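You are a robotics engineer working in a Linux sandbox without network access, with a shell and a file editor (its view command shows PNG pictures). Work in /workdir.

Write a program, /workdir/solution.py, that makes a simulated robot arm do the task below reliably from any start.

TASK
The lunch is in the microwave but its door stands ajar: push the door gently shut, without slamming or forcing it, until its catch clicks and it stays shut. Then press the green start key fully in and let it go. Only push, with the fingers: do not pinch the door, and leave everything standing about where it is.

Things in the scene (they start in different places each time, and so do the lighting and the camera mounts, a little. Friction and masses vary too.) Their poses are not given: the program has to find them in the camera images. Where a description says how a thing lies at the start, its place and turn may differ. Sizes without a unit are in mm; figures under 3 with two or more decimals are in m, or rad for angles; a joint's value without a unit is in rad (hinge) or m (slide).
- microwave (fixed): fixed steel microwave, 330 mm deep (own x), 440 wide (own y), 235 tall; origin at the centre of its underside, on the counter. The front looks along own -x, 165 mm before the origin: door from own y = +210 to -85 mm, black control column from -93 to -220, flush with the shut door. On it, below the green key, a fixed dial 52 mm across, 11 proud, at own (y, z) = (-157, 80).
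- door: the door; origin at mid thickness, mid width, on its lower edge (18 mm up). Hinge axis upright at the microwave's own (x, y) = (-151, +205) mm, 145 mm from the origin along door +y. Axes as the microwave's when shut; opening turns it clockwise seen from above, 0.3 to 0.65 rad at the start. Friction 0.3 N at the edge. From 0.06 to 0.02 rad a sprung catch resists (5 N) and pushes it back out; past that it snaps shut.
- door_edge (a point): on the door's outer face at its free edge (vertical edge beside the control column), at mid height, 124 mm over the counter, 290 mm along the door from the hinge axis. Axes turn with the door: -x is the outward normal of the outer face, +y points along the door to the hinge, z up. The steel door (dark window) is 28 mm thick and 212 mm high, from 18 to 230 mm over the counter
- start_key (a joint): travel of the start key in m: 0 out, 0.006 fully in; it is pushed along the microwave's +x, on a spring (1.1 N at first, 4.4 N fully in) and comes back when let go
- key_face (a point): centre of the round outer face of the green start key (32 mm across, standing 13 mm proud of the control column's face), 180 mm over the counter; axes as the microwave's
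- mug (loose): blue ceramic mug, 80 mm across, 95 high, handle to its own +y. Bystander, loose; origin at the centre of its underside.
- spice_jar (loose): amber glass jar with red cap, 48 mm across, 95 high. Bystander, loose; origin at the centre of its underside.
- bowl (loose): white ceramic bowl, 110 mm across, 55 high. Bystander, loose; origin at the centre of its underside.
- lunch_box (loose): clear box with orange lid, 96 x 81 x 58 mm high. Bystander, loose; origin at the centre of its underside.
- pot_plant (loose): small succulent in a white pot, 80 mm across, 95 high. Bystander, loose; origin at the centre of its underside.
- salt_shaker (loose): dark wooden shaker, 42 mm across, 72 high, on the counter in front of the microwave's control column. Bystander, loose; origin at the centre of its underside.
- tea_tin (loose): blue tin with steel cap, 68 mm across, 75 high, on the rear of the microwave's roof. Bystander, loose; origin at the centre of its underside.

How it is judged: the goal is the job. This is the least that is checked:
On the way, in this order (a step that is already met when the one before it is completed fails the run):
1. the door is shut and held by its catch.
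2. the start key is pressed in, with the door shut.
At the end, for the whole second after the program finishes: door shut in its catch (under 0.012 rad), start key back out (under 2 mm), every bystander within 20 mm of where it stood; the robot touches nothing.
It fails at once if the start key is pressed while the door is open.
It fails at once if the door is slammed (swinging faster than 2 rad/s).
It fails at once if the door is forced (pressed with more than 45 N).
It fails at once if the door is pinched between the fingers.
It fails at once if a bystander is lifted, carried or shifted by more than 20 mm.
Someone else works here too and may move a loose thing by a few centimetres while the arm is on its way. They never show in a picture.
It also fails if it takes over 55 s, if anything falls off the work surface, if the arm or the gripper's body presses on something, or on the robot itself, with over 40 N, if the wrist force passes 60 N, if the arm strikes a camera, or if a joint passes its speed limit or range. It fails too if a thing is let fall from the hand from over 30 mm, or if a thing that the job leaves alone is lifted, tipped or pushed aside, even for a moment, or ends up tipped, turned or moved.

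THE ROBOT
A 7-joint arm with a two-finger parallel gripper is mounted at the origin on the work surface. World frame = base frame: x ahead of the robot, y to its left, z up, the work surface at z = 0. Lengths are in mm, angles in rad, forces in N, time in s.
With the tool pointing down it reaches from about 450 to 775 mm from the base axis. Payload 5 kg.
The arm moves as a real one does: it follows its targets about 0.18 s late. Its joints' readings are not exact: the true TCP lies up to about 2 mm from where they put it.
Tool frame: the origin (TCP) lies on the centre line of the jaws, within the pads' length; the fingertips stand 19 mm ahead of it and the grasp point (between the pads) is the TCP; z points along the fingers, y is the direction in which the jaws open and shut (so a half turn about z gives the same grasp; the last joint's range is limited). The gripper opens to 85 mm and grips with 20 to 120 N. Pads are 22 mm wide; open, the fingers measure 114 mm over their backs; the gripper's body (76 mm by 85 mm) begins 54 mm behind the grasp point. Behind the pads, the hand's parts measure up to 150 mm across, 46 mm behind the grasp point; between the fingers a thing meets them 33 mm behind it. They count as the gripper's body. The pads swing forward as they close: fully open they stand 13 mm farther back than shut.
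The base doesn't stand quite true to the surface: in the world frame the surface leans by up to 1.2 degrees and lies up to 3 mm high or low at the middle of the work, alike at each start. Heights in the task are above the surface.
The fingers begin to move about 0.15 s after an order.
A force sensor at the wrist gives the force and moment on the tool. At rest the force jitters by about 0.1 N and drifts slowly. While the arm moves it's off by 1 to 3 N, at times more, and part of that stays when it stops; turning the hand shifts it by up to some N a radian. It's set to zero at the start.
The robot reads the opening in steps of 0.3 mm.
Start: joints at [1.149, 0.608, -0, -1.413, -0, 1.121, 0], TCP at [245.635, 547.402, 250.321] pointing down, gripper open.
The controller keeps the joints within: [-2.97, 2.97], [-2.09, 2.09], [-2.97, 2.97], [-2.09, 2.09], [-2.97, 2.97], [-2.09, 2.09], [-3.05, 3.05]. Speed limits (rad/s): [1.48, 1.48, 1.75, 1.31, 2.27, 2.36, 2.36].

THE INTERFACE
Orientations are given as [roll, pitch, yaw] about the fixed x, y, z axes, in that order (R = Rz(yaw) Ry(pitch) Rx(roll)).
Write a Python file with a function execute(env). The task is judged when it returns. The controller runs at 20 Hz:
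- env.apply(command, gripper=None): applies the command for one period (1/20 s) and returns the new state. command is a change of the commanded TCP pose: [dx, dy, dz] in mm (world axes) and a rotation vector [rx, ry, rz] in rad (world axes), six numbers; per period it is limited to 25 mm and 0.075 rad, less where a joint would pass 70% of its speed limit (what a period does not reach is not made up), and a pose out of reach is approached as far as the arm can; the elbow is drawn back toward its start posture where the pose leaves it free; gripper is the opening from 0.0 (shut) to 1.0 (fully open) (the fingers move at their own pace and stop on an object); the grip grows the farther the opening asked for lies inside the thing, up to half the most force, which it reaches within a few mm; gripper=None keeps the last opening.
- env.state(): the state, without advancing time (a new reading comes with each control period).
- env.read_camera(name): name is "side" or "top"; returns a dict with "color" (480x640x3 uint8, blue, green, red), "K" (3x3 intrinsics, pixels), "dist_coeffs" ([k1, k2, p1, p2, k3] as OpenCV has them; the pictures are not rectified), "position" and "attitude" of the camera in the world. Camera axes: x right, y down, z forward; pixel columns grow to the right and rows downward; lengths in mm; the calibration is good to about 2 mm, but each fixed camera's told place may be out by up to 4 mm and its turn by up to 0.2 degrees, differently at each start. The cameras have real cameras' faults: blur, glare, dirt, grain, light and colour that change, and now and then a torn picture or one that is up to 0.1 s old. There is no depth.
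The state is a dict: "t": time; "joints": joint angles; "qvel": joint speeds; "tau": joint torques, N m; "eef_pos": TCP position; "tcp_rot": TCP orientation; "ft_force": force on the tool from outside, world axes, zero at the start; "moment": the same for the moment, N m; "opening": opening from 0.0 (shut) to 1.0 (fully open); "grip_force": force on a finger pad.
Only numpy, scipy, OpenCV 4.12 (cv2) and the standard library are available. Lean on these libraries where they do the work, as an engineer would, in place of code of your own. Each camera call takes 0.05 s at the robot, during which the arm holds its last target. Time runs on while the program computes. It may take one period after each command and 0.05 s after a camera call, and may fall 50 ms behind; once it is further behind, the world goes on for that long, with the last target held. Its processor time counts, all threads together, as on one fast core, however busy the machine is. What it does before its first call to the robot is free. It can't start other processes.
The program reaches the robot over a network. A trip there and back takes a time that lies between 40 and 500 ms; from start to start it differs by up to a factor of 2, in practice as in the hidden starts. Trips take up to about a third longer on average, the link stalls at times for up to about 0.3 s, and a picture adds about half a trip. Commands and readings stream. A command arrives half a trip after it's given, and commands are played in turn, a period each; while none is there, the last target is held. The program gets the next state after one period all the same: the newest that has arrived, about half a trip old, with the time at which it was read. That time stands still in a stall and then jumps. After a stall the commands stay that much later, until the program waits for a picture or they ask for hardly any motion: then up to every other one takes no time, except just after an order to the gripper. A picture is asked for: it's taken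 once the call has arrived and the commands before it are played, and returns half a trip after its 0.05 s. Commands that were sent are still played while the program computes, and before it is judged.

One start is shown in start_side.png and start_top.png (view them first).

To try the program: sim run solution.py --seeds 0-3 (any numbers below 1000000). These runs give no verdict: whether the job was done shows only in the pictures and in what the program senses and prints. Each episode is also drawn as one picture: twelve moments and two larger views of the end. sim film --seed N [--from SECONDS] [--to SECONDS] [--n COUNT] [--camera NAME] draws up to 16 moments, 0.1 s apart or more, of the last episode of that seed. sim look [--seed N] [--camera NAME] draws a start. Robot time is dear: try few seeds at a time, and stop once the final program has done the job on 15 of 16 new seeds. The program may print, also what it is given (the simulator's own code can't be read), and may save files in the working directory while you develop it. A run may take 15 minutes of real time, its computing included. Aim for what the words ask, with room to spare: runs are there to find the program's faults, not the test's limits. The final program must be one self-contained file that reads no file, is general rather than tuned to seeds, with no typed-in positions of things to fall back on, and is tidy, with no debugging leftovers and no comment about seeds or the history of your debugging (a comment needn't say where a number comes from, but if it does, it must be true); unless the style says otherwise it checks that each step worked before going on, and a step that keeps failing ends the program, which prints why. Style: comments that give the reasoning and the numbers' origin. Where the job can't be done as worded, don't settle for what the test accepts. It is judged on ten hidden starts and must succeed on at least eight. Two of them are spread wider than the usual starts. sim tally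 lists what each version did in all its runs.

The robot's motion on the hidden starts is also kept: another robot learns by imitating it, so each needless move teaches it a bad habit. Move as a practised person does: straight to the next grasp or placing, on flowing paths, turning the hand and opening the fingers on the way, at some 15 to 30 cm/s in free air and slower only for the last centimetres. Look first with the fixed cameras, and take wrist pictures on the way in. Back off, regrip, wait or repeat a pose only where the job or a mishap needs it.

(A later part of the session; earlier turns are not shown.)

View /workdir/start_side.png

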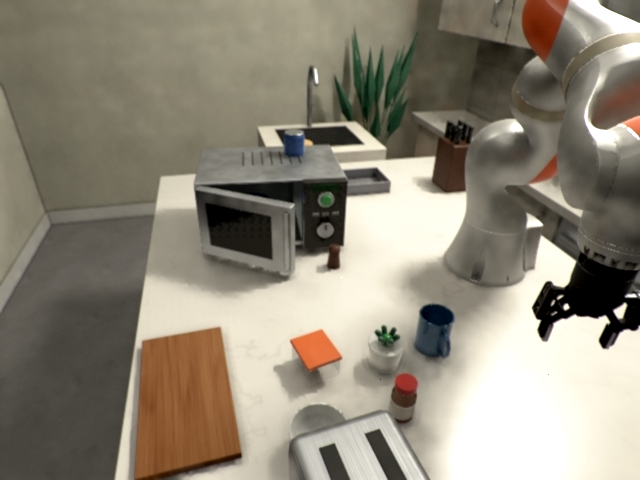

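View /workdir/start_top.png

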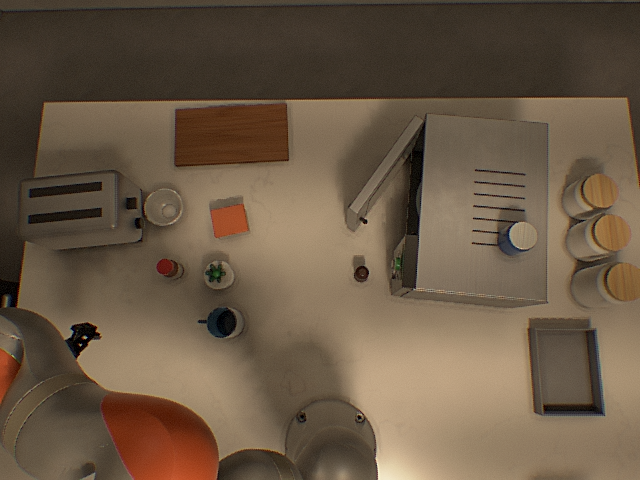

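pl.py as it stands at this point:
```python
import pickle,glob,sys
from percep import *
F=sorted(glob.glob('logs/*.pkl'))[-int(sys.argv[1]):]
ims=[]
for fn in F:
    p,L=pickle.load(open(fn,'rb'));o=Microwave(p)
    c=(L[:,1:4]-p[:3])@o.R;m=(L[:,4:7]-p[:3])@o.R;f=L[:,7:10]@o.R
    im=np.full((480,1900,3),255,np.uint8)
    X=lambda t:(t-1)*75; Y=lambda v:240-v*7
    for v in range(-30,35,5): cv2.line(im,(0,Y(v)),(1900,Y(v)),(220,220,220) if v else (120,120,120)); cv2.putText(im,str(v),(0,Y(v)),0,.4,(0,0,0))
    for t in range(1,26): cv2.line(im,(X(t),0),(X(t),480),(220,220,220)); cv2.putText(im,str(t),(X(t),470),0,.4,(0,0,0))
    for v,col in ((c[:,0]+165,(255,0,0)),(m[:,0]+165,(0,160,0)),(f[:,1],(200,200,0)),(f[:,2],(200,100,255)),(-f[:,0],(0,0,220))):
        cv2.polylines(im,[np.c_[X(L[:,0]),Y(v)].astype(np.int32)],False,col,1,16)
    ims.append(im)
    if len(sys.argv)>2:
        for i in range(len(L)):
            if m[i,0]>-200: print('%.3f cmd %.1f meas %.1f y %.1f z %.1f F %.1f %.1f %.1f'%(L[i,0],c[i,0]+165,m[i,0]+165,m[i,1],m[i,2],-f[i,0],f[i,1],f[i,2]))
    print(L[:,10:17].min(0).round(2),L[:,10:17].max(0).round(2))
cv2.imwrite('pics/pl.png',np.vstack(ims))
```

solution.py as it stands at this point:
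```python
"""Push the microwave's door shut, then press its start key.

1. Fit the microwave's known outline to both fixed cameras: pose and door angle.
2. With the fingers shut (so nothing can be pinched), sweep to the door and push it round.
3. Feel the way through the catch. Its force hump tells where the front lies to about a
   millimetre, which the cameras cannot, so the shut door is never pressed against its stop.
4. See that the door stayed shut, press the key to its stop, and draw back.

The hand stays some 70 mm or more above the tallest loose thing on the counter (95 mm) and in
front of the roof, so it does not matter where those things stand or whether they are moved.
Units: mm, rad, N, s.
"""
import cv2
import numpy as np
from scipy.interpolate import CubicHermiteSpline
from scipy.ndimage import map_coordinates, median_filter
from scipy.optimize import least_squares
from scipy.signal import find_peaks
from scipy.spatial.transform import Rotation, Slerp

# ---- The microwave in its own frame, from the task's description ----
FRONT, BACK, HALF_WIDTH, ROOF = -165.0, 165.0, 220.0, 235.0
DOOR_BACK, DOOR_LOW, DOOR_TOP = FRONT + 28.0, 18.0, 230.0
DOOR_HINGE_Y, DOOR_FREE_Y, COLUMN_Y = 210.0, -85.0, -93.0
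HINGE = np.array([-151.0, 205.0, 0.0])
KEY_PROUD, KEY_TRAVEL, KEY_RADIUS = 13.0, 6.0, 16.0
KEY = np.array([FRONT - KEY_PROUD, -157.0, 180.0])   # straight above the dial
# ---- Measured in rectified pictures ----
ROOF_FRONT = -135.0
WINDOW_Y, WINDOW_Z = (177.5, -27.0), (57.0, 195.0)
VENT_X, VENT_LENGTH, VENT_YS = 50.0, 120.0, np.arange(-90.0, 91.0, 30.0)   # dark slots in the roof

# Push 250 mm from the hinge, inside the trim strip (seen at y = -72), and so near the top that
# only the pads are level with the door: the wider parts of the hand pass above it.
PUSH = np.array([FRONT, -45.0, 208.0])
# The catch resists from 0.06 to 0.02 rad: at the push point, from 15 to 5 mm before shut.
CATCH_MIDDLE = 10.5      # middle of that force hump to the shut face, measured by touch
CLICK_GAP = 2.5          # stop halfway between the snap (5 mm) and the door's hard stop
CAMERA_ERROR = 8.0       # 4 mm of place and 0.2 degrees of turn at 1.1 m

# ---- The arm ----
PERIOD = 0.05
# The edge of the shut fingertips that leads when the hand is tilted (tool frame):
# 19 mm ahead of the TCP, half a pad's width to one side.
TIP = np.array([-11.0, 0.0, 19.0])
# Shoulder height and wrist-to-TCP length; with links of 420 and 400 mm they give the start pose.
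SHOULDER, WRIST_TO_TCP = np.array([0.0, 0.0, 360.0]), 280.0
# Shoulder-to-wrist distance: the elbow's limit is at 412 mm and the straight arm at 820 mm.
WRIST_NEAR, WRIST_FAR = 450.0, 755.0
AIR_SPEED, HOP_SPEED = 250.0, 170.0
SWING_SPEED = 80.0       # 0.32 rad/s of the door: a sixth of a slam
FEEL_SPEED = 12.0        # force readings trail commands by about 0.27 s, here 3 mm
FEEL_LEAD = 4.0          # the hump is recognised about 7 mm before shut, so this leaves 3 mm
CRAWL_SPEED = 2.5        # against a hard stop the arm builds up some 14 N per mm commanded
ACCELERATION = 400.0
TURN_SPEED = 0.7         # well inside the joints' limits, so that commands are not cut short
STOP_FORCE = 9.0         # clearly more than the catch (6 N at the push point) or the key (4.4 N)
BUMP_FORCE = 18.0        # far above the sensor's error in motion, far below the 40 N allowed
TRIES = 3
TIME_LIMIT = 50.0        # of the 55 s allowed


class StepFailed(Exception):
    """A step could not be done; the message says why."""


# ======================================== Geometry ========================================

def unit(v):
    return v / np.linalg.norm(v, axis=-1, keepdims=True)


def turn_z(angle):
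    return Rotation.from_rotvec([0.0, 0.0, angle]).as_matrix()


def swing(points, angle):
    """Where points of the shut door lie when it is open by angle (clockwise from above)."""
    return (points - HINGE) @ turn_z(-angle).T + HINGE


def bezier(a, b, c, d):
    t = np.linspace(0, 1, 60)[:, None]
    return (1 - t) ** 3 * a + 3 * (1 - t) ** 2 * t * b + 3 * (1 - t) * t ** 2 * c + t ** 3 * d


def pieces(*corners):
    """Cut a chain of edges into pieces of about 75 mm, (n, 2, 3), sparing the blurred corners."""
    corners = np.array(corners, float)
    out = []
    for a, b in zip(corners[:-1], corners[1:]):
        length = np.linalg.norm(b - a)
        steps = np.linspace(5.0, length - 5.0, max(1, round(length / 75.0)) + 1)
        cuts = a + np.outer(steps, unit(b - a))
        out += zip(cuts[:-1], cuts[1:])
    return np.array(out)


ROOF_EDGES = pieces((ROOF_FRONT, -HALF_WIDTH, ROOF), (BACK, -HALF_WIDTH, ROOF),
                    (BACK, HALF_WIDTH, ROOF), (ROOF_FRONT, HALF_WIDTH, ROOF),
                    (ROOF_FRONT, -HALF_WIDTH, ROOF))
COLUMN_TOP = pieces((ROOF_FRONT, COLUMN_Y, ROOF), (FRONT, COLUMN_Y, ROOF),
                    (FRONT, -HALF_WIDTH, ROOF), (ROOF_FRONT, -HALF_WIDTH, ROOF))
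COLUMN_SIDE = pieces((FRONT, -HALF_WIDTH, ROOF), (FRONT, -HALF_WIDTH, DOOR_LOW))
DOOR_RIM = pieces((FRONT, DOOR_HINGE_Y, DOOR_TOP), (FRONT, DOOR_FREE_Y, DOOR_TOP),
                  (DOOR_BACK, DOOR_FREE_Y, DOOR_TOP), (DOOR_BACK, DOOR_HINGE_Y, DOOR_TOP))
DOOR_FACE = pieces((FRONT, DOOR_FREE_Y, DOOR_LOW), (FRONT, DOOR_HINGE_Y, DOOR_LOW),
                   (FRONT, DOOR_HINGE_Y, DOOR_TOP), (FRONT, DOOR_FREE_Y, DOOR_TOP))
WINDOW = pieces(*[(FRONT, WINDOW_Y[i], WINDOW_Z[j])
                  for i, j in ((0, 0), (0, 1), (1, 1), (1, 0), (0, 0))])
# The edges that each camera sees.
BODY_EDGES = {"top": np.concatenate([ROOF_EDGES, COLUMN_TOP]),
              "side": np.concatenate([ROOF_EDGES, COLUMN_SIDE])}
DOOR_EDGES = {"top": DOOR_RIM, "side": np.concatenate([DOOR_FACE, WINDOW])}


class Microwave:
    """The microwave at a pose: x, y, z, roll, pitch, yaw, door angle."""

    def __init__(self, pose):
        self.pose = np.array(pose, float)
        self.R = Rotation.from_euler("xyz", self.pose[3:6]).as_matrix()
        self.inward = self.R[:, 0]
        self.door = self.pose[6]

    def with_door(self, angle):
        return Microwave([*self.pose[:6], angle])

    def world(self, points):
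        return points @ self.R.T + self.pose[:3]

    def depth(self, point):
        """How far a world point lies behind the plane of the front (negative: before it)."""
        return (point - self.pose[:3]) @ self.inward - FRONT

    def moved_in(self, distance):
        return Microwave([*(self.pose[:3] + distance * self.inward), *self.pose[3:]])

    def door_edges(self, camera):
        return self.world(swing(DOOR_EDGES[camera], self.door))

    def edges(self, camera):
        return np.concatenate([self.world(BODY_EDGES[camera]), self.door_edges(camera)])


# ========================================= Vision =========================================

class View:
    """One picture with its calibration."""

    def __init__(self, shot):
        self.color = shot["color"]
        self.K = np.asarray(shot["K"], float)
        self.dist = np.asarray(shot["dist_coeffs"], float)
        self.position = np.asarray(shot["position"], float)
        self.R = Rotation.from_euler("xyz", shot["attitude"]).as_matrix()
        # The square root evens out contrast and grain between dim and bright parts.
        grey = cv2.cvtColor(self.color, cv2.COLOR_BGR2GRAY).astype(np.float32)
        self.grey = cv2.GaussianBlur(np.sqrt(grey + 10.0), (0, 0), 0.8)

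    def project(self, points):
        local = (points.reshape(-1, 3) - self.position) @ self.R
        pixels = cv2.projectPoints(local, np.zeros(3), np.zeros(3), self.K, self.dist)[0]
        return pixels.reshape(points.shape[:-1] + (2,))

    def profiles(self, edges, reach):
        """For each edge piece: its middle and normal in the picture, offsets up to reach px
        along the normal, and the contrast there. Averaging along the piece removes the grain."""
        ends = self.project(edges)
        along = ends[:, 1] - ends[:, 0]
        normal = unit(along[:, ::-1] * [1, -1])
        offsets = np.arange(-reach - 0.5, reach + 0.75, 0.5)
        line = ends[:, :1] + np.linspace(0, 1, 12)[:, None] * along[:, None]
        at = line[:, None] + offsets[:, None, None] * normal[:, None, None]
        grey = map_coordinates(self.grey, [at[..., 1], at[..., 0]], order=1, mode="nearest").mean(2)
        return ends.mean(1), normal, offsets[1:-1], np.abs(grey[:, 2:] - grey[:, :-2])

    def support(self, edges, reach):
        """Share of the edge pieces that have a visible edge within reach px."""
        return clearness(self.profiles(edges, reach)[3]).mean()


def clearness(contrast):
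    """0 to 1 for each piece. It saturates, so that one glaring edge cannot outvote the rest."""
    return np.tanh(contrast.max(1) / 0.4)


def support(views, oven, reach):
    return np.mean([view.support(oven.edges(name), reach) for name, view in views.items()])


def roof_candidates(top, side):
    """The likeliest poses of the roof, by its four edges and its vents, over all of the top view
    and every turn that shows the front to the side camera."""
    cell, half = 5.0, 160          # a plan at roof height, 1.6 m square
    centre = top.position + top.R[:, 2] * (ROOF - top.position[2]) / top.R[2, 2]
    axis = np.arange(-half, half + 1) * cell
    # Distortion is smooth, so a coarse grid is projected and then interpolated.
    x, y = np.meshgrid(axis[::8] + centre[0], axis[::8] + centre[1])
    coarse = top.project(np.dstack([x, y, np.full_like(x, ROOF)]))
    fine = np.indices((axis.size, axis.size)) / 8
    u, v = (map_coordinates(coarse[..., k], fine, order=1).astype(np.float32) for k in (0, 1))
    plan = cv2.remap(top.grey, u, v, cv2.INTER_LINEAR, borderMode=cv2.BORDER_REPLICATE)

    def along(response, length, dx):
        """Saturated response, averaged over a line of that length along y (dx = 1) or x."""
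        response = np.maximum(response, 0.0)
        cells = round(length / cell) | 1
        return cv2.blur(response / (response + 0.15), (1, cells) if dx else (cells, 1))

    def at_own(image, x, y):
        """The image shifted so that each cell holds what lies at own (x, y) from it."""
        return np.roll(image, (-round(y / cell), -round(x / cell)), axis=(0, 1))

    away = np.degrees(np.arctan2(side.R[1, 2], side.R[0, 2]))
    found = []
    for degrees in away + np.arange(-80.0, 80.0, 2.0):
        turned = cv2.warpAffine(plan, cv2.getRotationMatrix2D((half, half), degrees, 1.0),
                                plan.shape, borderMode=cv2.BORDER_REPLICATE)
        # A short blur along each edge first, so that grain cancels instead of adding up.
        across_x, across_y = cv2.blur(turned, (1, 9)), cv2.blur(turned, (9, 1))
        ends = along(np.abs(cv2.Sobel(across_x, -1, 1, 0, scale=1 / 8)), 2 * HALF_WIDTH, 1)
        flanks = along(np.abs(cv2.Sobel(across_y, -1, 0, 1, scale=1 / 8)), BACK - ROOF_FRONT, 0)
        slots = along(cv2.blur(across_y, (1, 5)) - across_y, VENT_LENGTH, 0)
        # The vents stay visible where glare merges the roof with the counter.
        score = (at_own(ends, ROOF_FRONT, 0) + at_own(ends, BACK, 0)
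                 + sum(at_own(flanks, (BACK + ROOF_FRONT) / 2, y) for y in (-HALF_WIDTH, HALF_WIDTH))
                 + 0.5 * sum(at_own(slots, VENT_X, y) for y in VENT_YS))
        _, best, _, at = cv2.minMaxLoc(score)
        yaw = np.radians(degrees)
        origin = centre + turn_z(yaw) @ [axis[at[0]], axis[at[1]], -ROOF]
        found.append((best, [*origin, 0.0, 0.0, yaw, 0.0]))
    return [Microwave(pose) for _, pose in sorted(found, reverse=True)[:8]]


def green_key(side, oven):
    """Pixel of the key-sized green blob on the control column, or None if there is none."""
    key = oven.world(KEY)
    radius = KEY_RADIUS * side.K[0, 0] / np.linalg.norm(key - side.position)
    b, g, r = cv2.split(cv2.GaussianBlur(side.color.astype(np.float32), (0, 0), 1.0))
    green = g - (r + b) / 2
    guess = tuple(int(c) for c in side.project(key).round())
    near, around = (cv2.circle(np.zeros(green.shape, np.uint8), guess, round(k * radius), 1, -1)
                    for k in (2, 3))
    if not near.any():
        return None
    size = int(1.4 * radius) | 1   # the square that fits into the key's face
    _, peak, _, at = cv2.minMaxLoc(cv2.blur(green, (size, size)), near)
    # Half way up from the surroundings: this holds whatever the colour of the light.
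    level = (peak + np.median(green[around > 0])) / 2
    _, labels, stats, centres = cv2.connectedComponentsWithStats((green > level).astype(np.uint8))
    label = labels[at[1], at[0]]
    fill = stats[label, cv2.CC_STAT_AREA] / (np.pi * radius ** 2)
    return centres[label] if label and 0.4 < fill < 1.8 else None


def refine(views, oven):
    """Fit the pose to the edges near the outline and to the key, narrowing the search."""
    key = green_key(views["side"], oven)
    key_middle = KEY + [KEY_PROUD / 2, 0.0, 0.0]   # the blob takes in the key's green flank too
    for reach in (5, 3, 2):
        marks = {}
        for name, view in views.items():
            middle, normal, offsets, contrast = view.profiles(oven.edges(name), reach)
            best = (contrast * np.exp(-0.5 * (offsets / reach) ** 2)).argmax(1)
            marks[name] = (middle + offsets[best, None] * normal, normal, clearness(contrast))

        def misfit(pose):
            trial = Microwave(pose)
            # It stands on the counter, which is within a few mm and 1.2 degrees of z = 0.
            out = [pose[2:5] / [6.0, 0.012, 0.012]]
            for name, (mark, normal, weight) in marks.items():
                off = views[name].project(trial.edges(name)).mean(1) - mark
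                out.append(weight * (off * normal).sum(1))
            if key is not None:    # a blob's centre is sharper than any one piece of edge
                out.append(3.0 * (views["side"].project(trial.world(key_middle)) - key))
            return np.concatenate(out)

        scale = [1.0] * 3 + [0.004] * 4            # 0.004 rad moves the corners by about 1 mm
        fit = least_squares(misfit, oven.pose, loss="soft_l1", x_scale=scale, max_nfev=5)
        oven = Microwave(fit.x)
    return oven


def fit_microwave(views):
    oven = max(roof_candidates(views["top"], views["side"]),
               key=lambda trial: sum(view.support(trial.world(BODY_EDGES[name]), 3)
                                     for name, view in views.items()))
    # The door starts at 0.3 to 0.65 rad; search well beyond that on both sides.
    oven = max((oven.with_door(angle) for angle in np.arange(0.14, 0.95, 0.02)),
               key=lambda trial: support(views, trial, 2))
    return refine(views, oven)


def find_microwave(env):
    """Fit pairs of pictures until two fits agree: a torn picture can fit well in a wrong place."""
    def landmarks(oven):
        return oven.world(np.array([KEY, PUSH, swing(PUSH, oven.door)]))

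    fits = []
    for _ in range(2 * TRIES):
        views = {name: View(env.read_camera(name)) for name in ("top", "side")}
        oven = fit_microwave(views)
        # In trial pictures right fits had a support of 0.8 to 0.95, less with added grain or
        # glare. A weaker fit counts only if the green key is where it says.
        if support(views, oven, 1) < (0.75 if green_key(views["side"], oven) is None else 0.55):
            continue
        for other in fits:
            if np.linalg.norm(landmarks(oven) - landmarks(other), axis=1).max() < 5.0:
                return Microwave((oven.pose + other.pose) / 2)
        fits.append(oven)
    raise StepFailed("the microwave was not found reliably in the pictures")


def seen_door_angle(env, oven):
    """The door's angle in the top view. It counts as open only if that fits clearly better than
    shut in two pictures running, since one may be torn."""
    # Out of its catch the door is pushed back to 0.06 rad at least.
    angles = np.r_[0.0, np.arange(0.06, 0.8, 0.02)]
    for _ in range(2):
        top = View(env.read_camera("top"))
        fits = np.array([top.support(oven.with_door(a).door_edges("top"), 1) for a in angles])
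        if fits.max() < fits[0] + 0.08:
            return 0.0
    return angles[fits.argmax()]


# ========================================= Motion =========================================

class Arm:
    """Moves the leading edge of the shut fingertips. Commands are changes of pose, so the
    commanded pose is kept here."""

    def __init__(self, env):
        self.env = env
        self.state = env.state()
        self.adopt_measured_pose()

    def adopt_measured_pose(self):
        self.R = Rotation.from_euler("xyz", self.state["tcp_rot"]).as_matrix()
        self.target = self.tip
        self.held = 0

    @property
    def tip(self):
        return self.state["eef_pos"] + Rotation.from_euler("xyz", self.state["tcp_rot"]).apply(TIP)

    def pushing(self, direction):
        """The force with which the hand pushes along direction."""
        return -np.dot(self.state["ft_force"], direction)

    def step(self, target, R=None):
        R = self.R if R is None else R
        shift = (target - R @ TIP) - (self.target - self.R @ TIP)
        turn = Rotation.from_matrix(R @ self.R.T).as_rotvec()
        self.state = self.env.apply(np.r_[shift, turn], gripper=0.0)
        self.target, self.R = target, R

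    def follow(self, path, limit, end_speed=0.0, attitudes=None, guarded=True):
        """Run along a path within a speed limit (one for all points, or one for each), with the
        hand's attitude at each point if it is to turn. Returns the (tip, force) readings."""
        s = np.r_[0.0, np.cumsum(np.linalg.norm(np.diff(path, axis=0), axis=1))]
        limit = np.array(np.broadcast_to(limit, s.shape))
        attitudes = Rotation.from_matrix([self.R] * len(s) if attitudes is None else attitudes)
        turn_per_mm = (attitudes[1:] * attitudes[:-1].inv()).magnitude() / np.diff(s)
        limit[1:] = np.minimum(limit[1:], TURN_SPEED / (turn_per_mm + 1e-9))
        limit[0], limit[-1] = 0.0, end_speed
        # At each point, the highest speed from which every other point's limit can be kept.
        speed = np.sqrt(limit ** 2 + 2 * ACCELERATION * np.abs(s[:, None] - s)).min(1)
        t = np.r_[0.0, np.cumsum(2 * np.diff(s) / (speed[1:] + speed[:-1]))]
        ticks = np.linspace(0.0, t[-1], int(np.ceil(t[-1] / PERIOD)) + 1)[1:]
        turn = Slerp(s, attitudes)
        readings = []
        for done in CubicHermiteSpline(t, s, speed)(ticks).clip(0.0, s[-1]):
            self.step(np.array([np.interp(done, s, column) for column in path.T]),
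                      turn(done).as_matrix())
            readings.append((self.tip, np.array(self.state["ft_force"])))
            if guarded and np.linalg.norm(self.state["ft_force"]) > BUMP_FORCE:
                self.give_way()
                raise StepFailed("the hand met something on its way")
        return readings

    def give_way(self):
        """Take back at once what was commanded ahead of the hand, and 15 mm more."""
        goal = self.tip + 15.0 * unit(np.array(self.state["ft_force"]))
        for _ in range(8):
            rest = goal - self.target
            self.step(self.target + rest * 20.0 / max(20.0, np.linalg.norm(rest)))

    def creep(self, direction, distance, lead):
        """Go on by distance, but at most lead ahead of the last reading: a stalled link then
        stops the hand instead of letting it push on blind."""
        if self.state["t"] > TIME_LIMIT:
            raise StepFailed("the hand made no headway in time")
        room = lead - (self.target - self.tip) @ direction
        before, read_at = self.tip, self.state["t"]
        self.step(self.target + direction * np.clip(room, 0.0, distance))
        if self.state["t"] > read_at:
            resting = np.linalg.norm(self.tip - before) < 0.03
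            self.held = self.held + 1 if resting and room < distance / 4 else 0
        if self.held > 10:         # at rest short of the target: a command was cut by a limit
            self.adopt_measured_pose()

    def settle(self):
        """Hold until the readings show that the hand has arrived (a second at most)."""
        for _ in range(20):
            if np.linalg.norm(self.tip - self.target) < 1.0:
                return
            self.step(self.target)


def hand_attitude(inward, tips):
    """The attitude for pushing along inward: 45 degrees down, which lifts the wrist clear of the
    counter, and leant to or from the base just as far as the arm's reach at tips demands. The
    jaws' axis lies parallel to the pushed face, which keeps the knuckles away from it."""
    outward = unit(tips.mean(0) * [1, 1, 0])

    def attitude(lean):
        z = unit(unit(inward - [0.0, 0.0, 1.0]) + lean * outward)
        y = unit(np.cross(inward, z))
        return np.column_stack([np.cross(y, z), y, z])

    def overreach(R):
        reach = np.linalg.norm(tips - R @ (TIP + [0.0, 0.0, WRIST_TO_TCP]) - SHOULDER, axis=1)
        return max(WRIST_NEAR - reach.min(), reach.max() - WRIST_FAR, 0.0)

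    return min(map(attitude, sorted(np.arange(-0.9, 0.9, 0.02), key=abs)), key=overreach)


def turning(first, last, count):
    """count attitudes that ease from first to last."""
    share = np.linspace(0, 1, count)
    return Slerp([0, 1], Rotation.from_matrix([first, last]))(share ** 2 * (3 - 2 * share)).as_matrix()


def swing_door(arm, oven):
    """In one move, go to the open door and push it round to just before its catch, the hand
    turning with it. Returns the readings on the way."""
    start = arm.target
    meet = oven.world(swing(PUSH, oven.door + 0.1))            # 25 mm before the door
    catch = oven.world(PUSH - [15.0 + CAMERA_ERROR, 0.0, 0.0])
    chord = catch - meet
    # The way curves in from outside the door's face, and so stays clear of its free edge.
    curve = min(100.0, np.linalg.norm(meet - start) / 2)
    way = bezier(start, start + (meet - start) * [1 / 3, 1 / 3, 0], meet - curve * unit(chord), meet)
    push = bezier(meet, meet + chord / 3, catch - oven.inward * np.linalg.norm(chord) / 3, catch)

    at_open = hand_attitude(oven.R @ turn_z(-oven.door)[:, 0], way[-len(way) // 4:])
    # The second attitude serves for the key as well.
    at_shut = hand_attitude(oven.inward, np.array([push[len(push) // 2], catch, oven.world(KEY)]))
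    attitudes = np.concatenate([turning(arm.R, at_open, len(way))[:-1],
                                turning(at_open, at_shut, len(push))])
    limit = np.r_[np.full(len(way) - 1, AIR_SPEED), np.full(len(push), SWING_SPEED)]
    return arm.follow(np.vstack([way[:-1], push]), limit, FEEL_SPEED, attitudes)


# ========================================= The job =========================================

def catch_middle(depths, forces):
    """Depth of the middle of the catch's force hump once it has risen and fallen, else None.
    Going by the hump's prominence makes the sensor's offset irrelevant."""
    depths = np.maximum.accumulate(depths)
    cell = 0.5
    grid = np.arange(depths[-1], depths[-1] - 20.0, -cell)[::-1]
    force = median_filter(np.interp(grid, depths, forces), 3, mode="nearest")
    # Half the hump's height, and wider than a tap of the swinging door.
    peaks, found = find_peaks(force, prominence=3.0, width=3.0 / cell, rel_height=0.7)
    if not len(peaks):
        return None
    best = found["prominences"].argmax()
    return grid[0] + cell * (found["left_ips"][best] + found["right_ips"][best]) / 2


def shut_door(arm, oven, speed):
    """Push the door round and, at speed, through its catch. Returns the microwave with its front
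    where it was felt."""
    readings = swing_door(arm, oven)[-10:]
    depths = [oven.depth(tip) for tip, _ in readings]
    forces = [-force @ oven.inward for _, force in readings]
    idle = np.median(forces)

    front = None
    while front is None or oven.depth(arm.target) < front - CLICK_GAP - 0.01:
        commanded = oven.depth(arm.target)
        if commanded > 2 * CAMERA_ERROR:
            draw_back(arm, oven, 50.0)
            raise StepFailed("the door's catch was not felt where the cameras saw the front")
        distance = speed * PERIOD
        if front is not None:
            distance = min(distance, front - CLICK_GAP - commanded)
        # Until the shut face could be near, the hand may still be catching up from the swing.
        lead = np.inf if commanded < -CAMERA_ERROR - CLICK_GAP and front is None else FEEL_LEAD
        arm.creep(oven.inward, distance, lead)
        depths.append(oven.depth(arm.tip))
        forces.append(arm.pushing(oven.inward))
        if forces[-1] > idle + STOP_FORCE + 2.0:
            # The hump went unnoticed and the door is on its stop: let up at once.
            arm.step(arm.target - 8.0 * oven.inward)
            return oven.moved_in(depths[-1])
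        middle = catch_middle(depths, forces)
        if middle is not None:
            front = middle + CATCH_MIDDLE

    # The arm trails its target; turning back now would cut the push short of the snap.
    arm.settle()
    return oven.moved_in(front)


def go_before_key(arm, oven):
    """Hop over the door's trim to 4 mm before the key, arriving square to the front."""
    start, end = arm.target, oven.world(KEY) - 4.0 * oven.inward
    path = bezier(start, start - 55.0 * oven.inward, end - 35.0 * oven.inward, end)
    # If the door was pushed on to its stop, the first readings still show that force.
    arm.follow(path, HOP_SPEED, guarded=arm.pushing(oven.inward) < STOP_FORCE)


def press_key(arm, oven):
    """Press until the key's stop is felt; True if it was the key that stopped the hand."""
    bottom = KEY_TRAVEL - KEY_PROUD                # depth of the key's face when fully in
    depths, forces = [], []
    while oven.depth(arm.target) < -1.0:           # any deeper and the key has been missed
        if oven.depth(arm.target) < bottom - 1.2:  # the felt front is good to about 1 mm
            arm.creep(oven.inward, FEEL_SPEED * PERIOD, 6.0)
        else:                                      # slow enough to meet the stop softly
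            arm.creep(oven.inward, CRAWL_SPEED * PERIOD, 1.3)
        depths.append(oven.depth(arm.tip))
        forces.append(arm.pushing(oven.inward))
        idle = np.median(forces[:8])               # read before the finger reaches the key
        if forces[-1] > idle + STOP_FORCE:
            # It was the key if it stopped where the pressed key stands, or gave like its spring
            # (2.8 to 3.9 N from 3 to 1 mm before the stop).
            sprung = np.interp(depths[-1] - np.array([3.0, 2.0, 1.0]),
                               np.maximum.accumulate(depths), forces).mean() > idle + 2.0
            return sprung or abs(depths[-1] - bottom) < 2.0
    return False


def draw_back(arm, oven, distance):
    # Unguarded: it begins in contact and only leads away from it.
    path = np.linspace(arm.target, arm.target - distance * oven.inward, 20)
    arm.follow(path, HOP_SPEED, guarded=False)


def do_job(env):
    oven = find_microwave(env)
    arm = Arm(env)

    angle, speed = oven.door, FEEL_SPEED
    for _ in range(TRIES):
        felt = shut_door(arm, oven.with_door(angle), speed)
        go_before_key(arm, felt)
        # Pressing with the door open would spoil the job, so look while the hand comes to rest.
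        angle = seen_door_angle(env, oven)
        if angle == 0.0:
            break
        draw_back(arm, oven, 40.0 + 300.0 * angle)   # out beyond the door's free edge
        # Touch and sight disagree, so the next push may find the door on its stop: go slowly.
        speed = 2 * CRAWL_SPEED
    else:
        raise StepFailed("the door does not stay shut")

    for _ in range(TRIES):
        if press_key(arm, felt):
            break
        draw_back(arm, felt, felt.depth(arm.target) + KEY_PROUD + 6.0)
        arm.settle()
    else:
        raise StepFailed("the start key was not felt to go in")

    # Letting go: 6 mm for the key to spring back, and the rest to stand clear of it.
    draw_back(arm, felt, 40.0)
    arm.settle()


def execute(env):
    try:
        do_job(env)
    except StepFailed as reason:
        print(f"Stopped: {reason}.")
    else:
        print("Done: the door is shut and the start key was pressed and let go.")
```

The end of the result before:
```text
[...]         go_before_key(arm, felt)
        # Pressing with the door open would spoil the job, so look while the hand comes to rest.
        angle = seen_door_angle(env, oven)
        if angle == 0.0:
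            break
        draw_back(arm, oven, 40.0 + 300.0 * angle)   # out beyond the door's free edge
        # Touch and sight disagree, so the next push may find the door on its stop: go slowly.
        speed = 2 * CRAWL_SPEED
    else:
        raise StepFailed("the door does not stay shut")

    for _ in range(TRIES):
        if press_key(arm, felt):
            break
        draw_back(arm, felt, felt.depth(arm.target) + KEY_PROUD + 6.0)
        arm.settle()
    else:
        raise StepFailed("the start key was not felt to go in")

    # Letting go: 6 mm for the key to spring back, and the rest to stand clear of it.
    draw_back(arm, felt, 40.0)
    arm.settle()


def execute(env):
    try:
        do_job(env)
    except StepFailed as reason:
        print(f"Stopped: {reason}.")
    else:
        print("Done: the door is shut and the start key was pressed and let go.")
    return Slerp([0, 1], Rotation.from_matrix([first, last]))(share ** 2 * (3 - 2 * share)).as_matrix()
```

```bash
cd /workdir; python3 pl.py 1 v | awk '$1>16.3 && $1<17.4'
```

```text
16.342 cmd 0.1 meas -2.1 y -45.0 z 208.0 F -0.4 -0.0 -0.6
16.392 cmd 0.4 meas -1.8 y -45.0 z 208.0 F -0.5 -0.3 -0.3
16.433 cmd 0.6 meas -1.6 y -45.0 z 208.0 F -0.2 -0.5 -0.2
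16.483 cmd 0.9 meas -1.3 y -45.0 z 208.0 F -0.3 -0.1 -0.6
16.533 cmd 1.1 meas -1.1 y -45.0 z 208.0 F -0.2 -0.3 -0.6
16.583 cmd 1.4 meas -0.8 y -45.0 z 208.0 F -0.1 -0.5 -0.7
16.642 cmd 1.6 meas -0.6 y -45.0 z 208.0 F 0.0 -0.7 -0.4
16.683 cmd 1.9 meas -0.3 y -45.0 z 208.0 F 0.9 -0.6 -0.7
16.742 cmd 2.1 meas -0.2 y -45.0 z 208.0 F 5.1 -1.6 1.2
16.792 cmd 2.4 meas -0.1 y -45.0 z 208.0 F 8.5 -2.8 2.4
16.833 cmd 2.6 meas -0.1 y -45.0 z 207.9 F 11.2 -4.1 3.3
16.892 cmd 2.9 meas 0.0 y -44.9 z 207.9 F 14.9 -5.0 4.9
16.933 cmd -5.1 meas 0.1 y -44.9 z 207.9 F 17.8 -6.1 6.2
16.983 cmd -5.6 meas 0.1 y -44.9 z 207.9 F 20.8 -7.2 7.5
17.042 cmd -7.1 meas 0.2 y -44.9 z 207.9 F 24.6 -8.2 9.2
17.092 cmd -9.6 meas 0.3 y -44.9 z 207.9 F 28.0 -9.1 10.5
17.133 cmd -13.0 meas 0.3 y -44.9 z 207.9 F 30.6 -9.8 11.6
17.192 cmd -17.3 meas 0.4 y -44.9 z 207.9 F 33.8 -10.9 13.0
17.242 cmd -22.2 meas -0.1 y -44.9 z 207.9 F 14.6 -6.9 5.6
17.283 cmd -27.3 meas -0.8 y -45.0 z 208.0 F -1.4 0.3 -1.4
17.333 cmd -32.3 meas -2.1 y -45.0 z 208.0 F -0.7 -0.0 -0.8
17.383 cmd -36.7 meas -3.9 y -45.0 z 208.0 F -0.7 -0.4 -0.6
```

```bash
cd /workdir; python3 - <<'E'
s=open('solution.py').read()
def rep(a,b):
    global s
    assert s.count(a)==1,a
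    s=s.replace(a,b)
rep('''        lead = np.inf if commanded < -CAMERA_ERROR - CLICK_GAP and front is None else FEEL_LEAD
        arm.creep(oven.inward, distance, lead)
''','''        far = front is None and commanded < -CAMERA_ERROR - CLICK_GAP
        arm.creep(oven.inward, distance, np.inf if far else FEEL_LEAD * speed / FEEL_SPEED)
''')
rep('''            if guarded and np.linalg.norm(self.state["ft_force"]) > BUMP_FORCE:
''','''            # Two readings running: first meeting the door gives a short tap, which is no bump.
            if guarded and min(np.linalg.norm(force) for _, force in readings[-2:]) > BUMP_FORCE:
''')
rep('''    return Slerp([0, 1], Rotation.from_matrix([first, last]))(share ** 2 * (3 - 2 * share)).as_matrix()
''','''    turn = Slerp([0, 1], Rotation.from_matrix([first, last]))
    return turn(share ** 2 * (3 - 2 * share)).as_matrix()
''')
open('solution.py','w').write(s)
E
sim run solution.py --seeds 100-107
```

```text
seed 100: ran (13.29 s, 0.38 s of it while the program computed)
  peaks (forces smoothed over 0.04 s; joint_speed as a share of its limit): {'wrist_N': 14.37, 'joint_speed': 0.41}
  printed:
    Done: the door is shut and the start key was pressed and let go.
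seed 101: ran (14.42 s, 0.39 s of it while the program computed)
  peaks (forces smoothed over 0.04 s; joint_speed as a share of its limit): {'wrist_N': 14.6, 'joint_speed': 0.42}
  printed:
    Done: the door is shut and the start key was pressed and let go.
seed 102: ran (14.22 s, 0.38 s of it while the program computed)
  peaks (forces smoothed over 0.04 s; joint_speed as a share of its limit): {'wrist_N': 13.21, 'joint_speed': 0.42}
  printed:
    Done: the door is shut and the start key was pressed and let go.
seed 103: ran (15.38 s, 0.4 s of it while the program computed)
  peaks (forces smoothed over 0.04 s; joint_speed as a share of its limit): {'wrist_N': 15.39, 'joint_speed': 0.39}
  printed:
    Done: the door is shut and the start key was pressed and let go.
seed 104: ran (14.42 s, 0.39 s of it while the program computed)
  peaks (forces smoothed over 0.04 s; joint_speed as a share of its limit): {'wrist_N': 12.4, 'joint_speed': 0.43}
  printed:
    Done: the door is shut and the start key was pressed and let go.
seed 105: ran (14.54 s, 0.38 s of it while the program computed)
  peaks (forces smoothed over 0.04 s; joint_speed as a share of its limit): {'wrist_N': 13.43, 'joint_speed': 0.4}
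  printed:
    Done: the door is shut and the start key was pressed and let go.
seed 106: ran (14.8 s, 0.38 s of it while the program computed)
  peaks (forces smoothed over 0.04 s; joint_speed as a share of its limit): {'wrist_N': 13.83, 'joint_speed': 0.43}
  printed:
    Done: the door is shut and the start key was pressed and let go.
seed 107: ran (13.61 s, 0.4 s of it while the program computed)
  peaks (forces smoothed over 0.04 s; joint_speed as a share of its limit): {'wrist_N': 14.4, 'joint_speed': 0.41}
  printed:
    Done: the door is shut and the start key was pressed and let go.
seed 100 drawn, picture: /workdir/pics/film_37_100.png
seed 101 drawn, picture: /workdir/pics/film_37_101.png
seed 102 drawn, picture: /workdir/pics/film_37_102.png
seed 103 drawn, picture: /workdir/pics/film_37_103.png
seed 104 drawn, picture: /workdir/pics/film_37_104.png
seed 105 drawn, picture: /workdir/pics/film_37_105.png
seed 106 drawn, picture: /workdir/pics/film_37_106.png
seed 107 drawn, picture: /workdir/pics/film_37_107.png
8 run
```

View /workdir/pics/film_37_103.png

```bash
cd /workdir; sim film --seed 103 --from 3.5 --to 13.5 --n 12 --camera top
```

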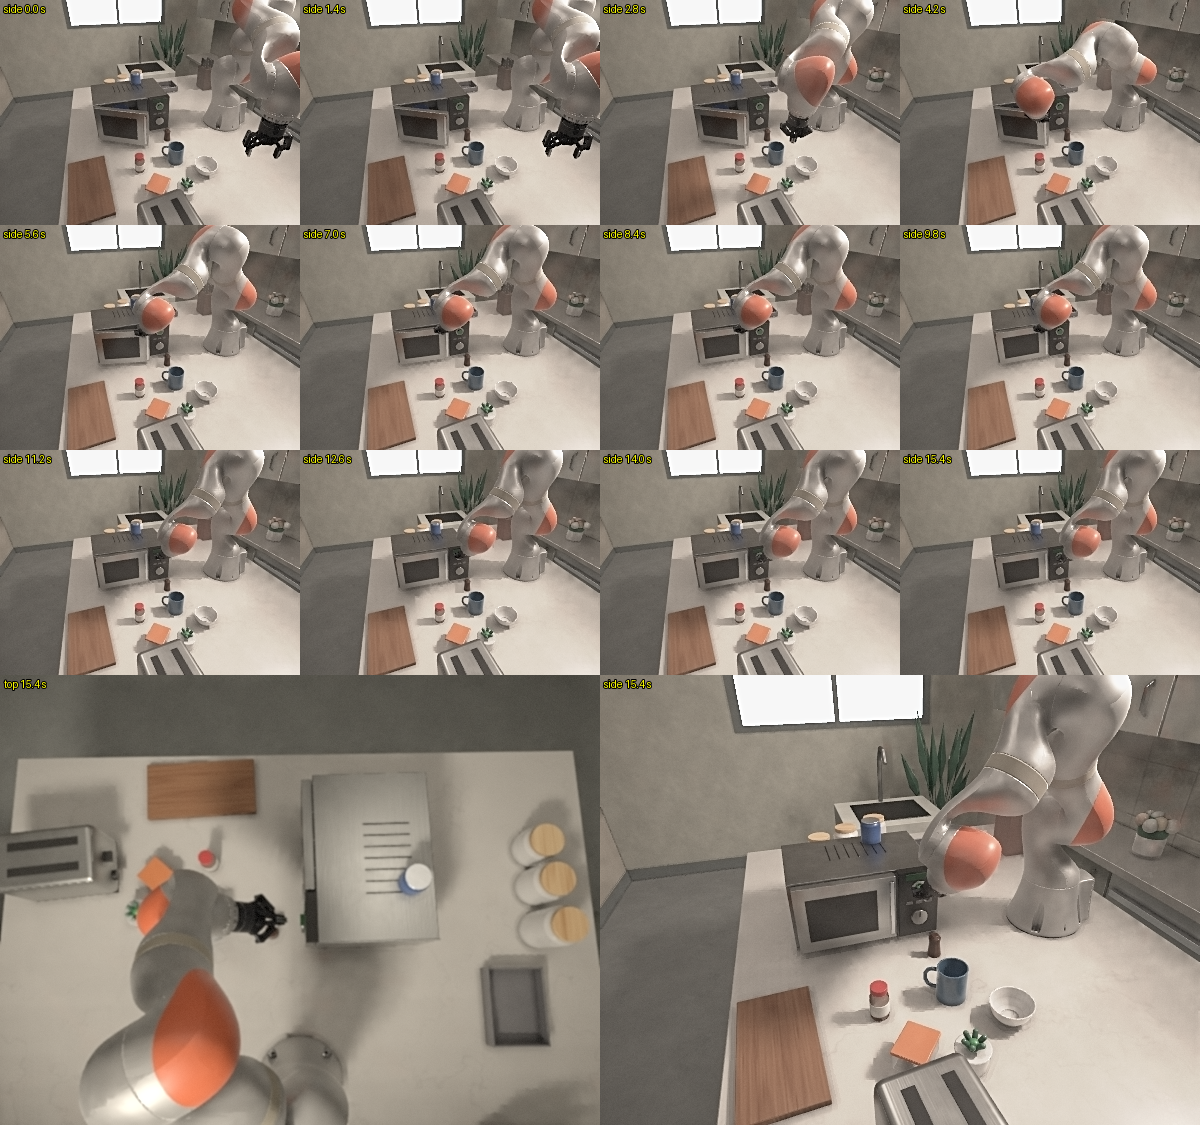

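```text
picture: /workdir/pics/part_1_103.png
```

View /workdir/pics/part_1_103.png

```bash
cd /workdir; sim run solution.py --seeds 108-115 | grep -v 'printed:'; python3 - <<'E'
import glob,cv2,numpy as np
T=[];S=[]
for s in range(100,116):
    im=cv2.imread(glob.glob(f'pics/film_*_{s}.png')[0])
    a=cv2.resize(im[20:210,70:250],(240,253));b=cv2.resize(im[675+40:675+420,740:1100],(240,253));c=cv2.resize(im[675+60:675+340,200:560],(480,373))
    T.append(np.vstack([np.hstack([a,b]),c[:300]]))
cv2.imwrite('pics/ends.png',np.vstack([np.hstack(T[i:i+4]) for i in range(0,16,4)]))
E
sim tally
```

View /workdir/pics/ends.png

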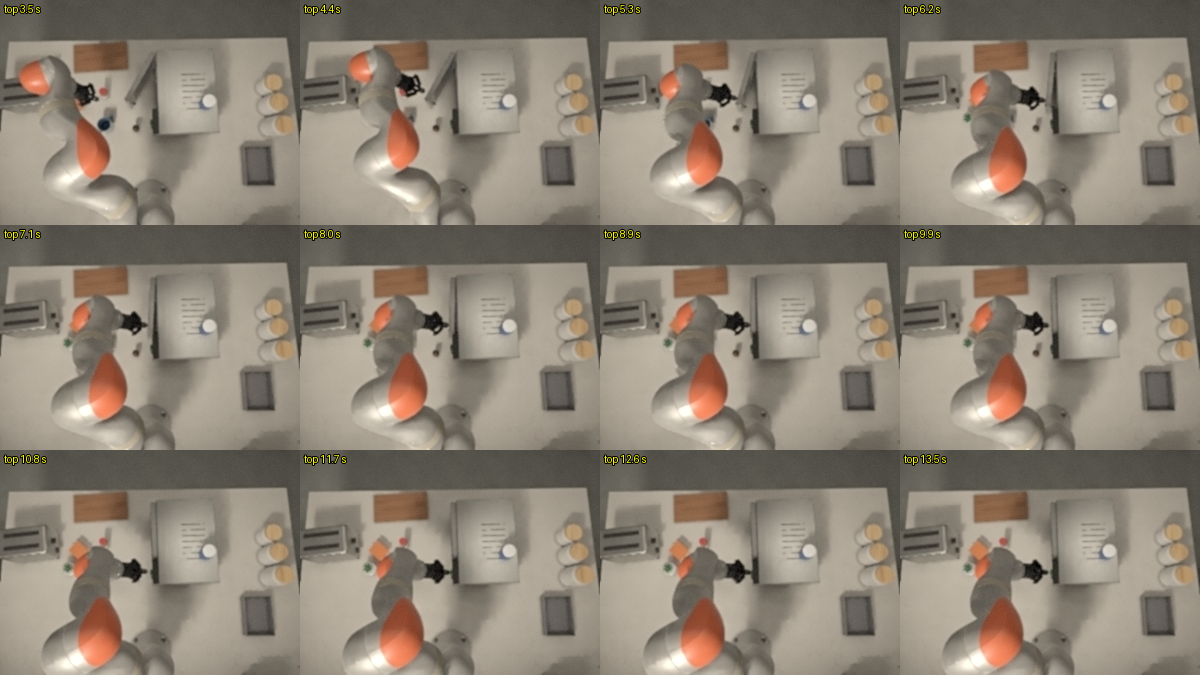

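```text
seed 108: ran (13.19 s, 0.44 s of it while the program computed)
  peaks (forces smoothed over 0.04 s; joint_speed as a share of its limit): {'wrist_N': 15.19, 'joint_speed': 0.4}
    Done: the door is shut and the start key was pressed and let go.
seed 109: ran (13.65 s, 0.44 s of it while the program computed)
  peaks (forces smoothed over 0.04 s; joint_speed as a share of its limit): {'wrist_N': 14.98, 'joint_speed': 0.41}
    Done: the door is shut and the start key was pressed and let go.
seed 110: ran (14.17 s, 0.44 s of it while the program computed)
  peaks (forces smoothed over 0.04 s; joint_speed as a share of its limit): {'wrist_N': 16.16, 'joint_speed': 0.42}
    Done: the door is shut and the start key was pressed and let go.
seed 111: ran (12.97 s, 0.42 s of it while the program computed)
  peaks (forces smoothed over 0.04 s; joint_speed as a share of its limit): {'wrist_N': 14.93, 'joint_speed': 0.43}
    Done: the door is shut and the start key was pressed and let go.
seed 112: ran (14.62 s, 0.43 s of it while the program computed)
  peaks (forces smoothed over 0.04 s; joint_speed as a share of its limit): {'wrist_N': 13.31, 'joint_speed': 0.39}
    Done: the door is shut and the start key was pressed and let go.
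seed 113: ran (15.1 s, 0.45 s of it while the program computed)
  peaks (forces smoothed over 0.04 s; joint_speed as a share of its limit): {'wrist_N': 16.03, 'joint_speed': 0.4}
    Done: the door is shut and the start key was pressed and let go.
seed 114: ran (13.3 s, 0.41 s of it while the program computed)
  peaks (forces smoothed over 0.04 s; joint_speed as a share of its limit): {'wrist_N': 15.31, 'joint_speed': 0.38}
    Done: the door is shut and the start key was pressed and let go.
seed 115: ran (13.0 s, 0.38 s of it while the program computed)
  peaks (forces smoothed over 0.04 s; joint_speed as a share of its limit): {'wrist_N': 15.0, 'joint_speed': 0.42}
    Done: the door is shut and the start key was pressed and let go.
seed 108 drawn, picture: /workdir/pics/film_45_108.png
seed 109 drawn, picture: /workdir/pics/film_45_109.png
seed 110 drawn, picture: /workdir/pics/film_45_110.png
seed 111 drawn, picture: /workdir/pics/film_45_111.png
seed 112 drawn, picture: /workdir/pics/film_45_112.png
seed 113 drawn, picture: /workdir/pics/film_45_113.png
seed 114 drawn, picture: /workdir/pics/film_45_114.png
seed 115 drawn, picture: /workdir/pics/film_45_115.png
8 run
version 1, grab.py: 2 runs, on seeds 0-1; peak wrist force 0 N, highest fall 0 mm, largest shift of a thing to be left alone 0 mm
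version 2, grab.py: 18 runs, on seeds 2-19; peak wrist force 0 N, highest fall 0 mm, largest shift of a thing to be left alone 0 mm
version 3, probe.py: 2 runs, on seeds 0-1; peak wrist force 48 N, highest fall 0 mm, largest shift of a thing to be left alone 0 mm
version 4, dev.py: 4 runs, on seeds 2-5; peak wrist force 16 N, highest fall 0 mm, largest shift of a thing to be left alone 0 mm
version 5, dev.py: 2 runs, on seeds 3-4; peak wrist force 42 N, highest fall 0 mm, largest shift of a thing to be left alone 0 mm
version 6, dev.py: 1 runs, on seeds 3; peak wrist force 36 N, highest fall 0 mm, largest shift of a thing to be left alone 0 mm
version 7, solution.py as it stands: 16 runs, on seeds 100-115; peak wrist force 16 N, highest fall 0 mm, largest shift of a thing to be left alone 0 mm
```

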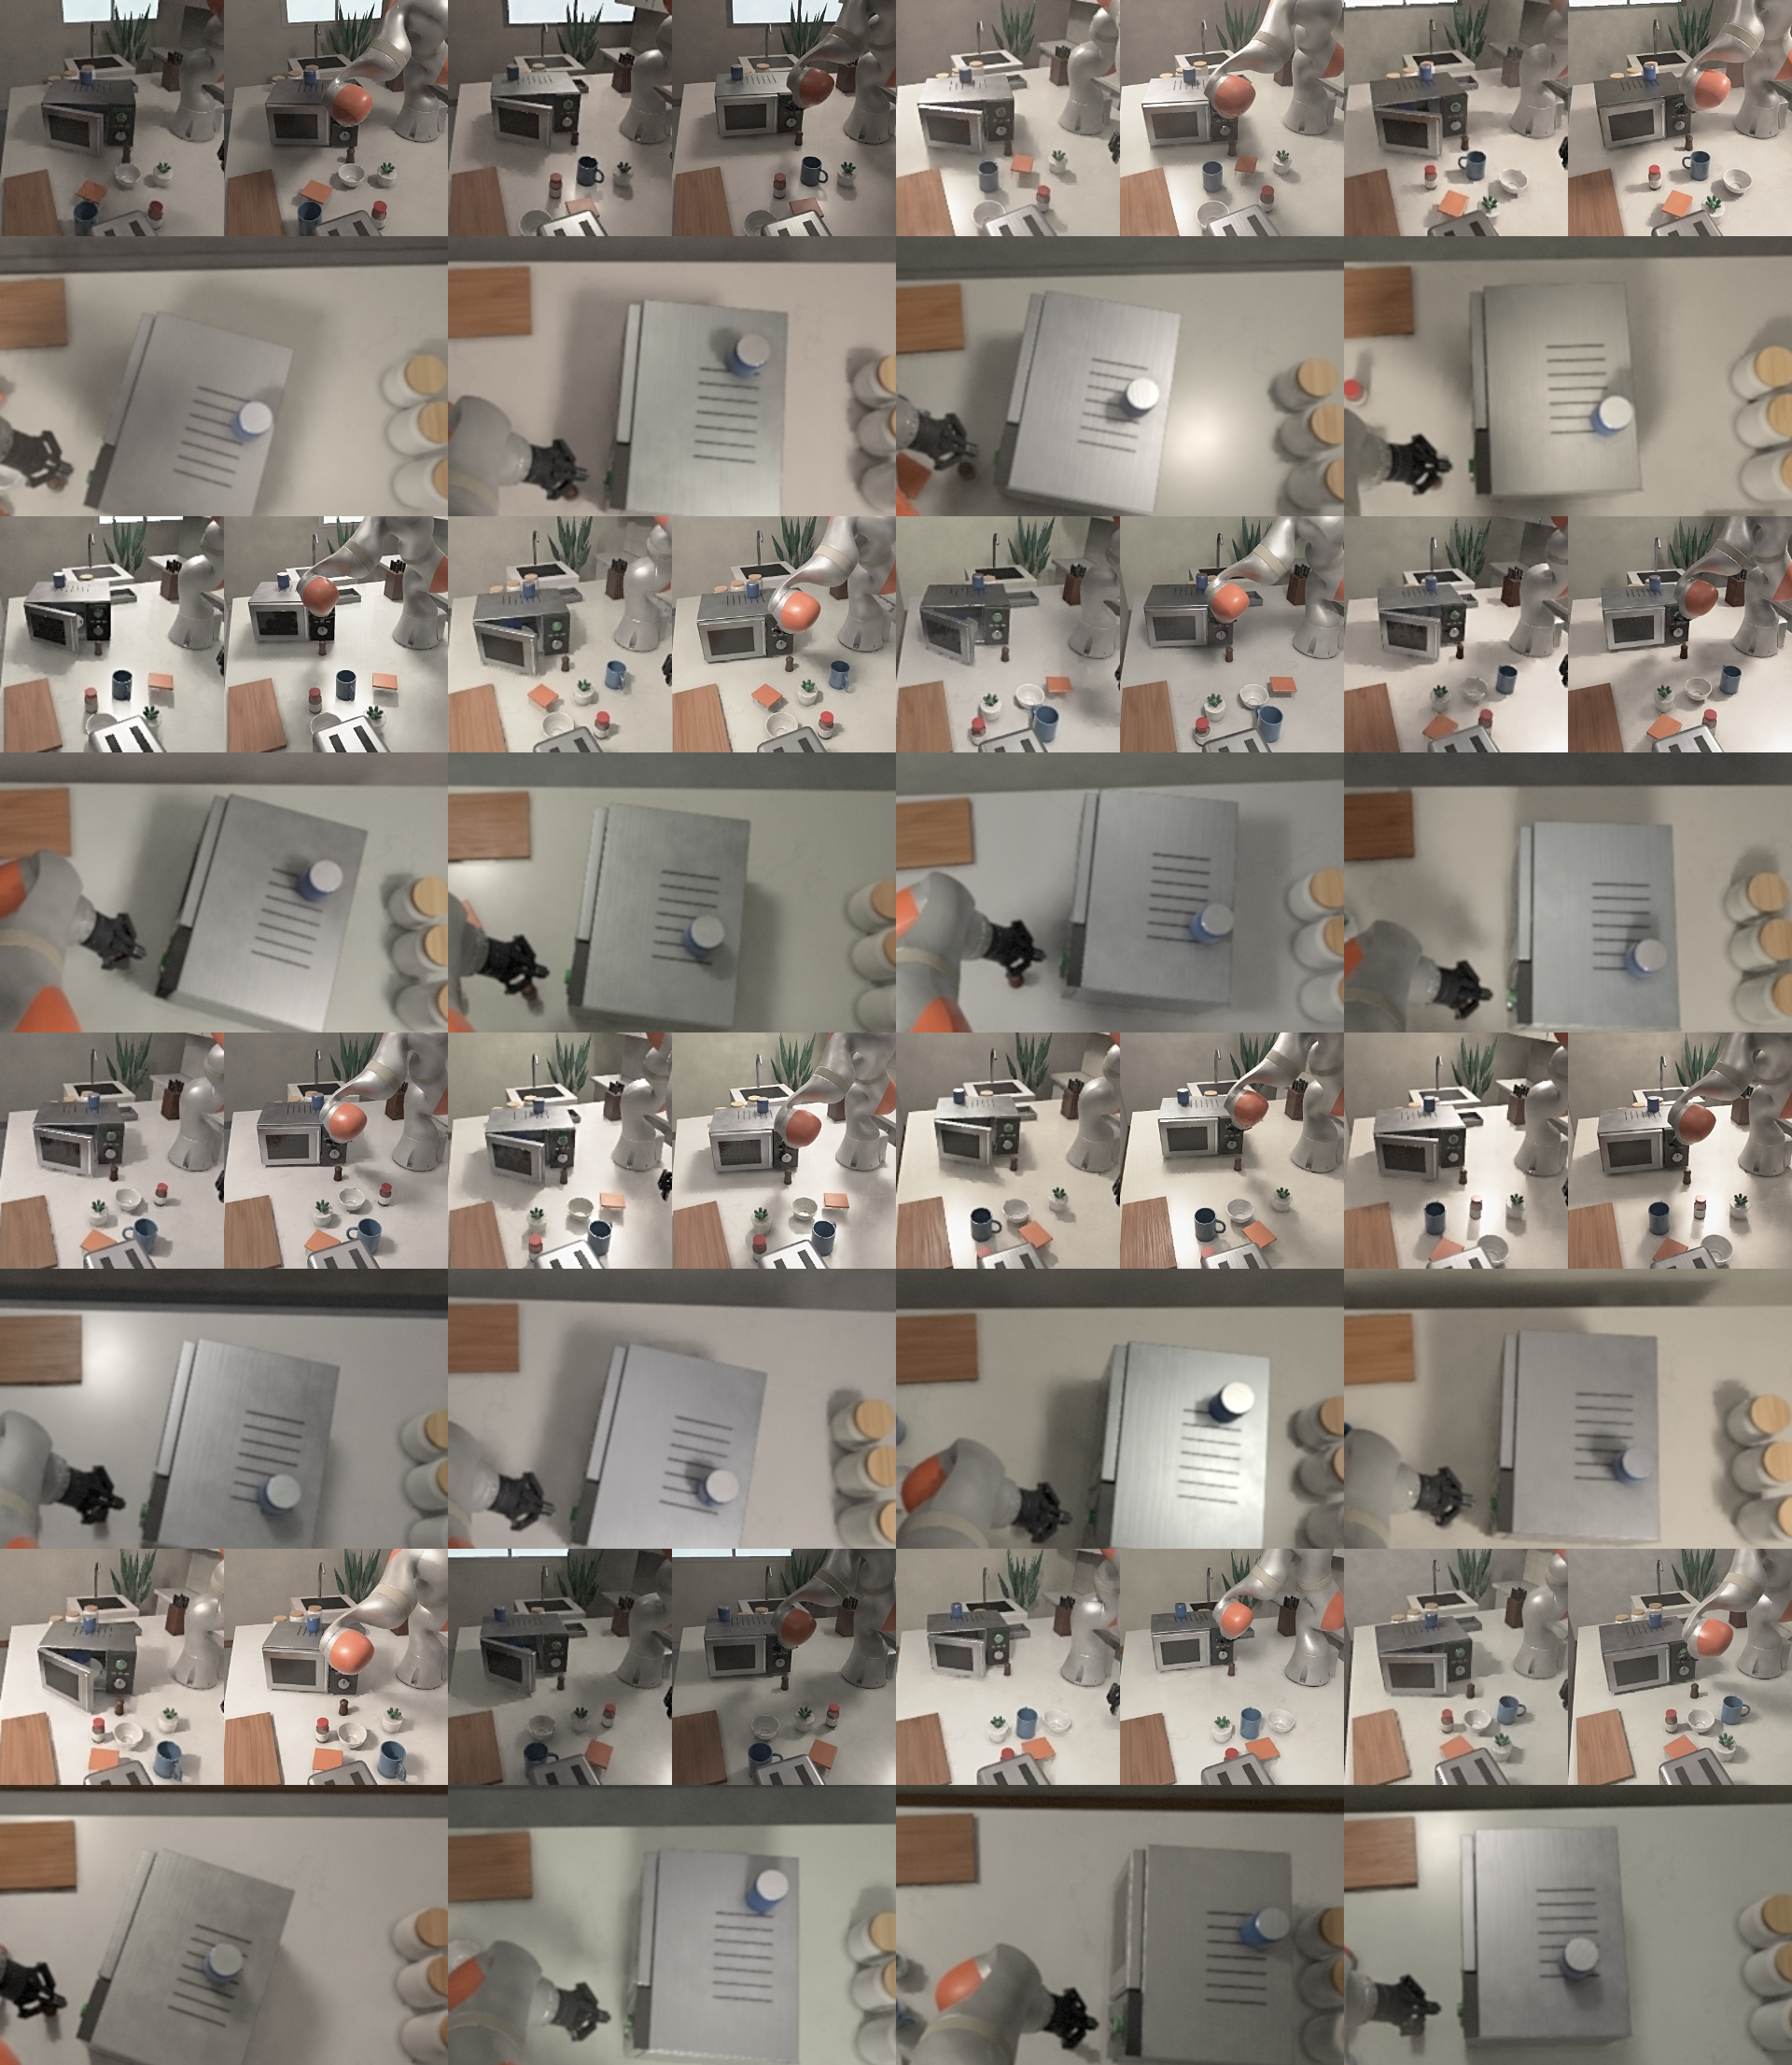

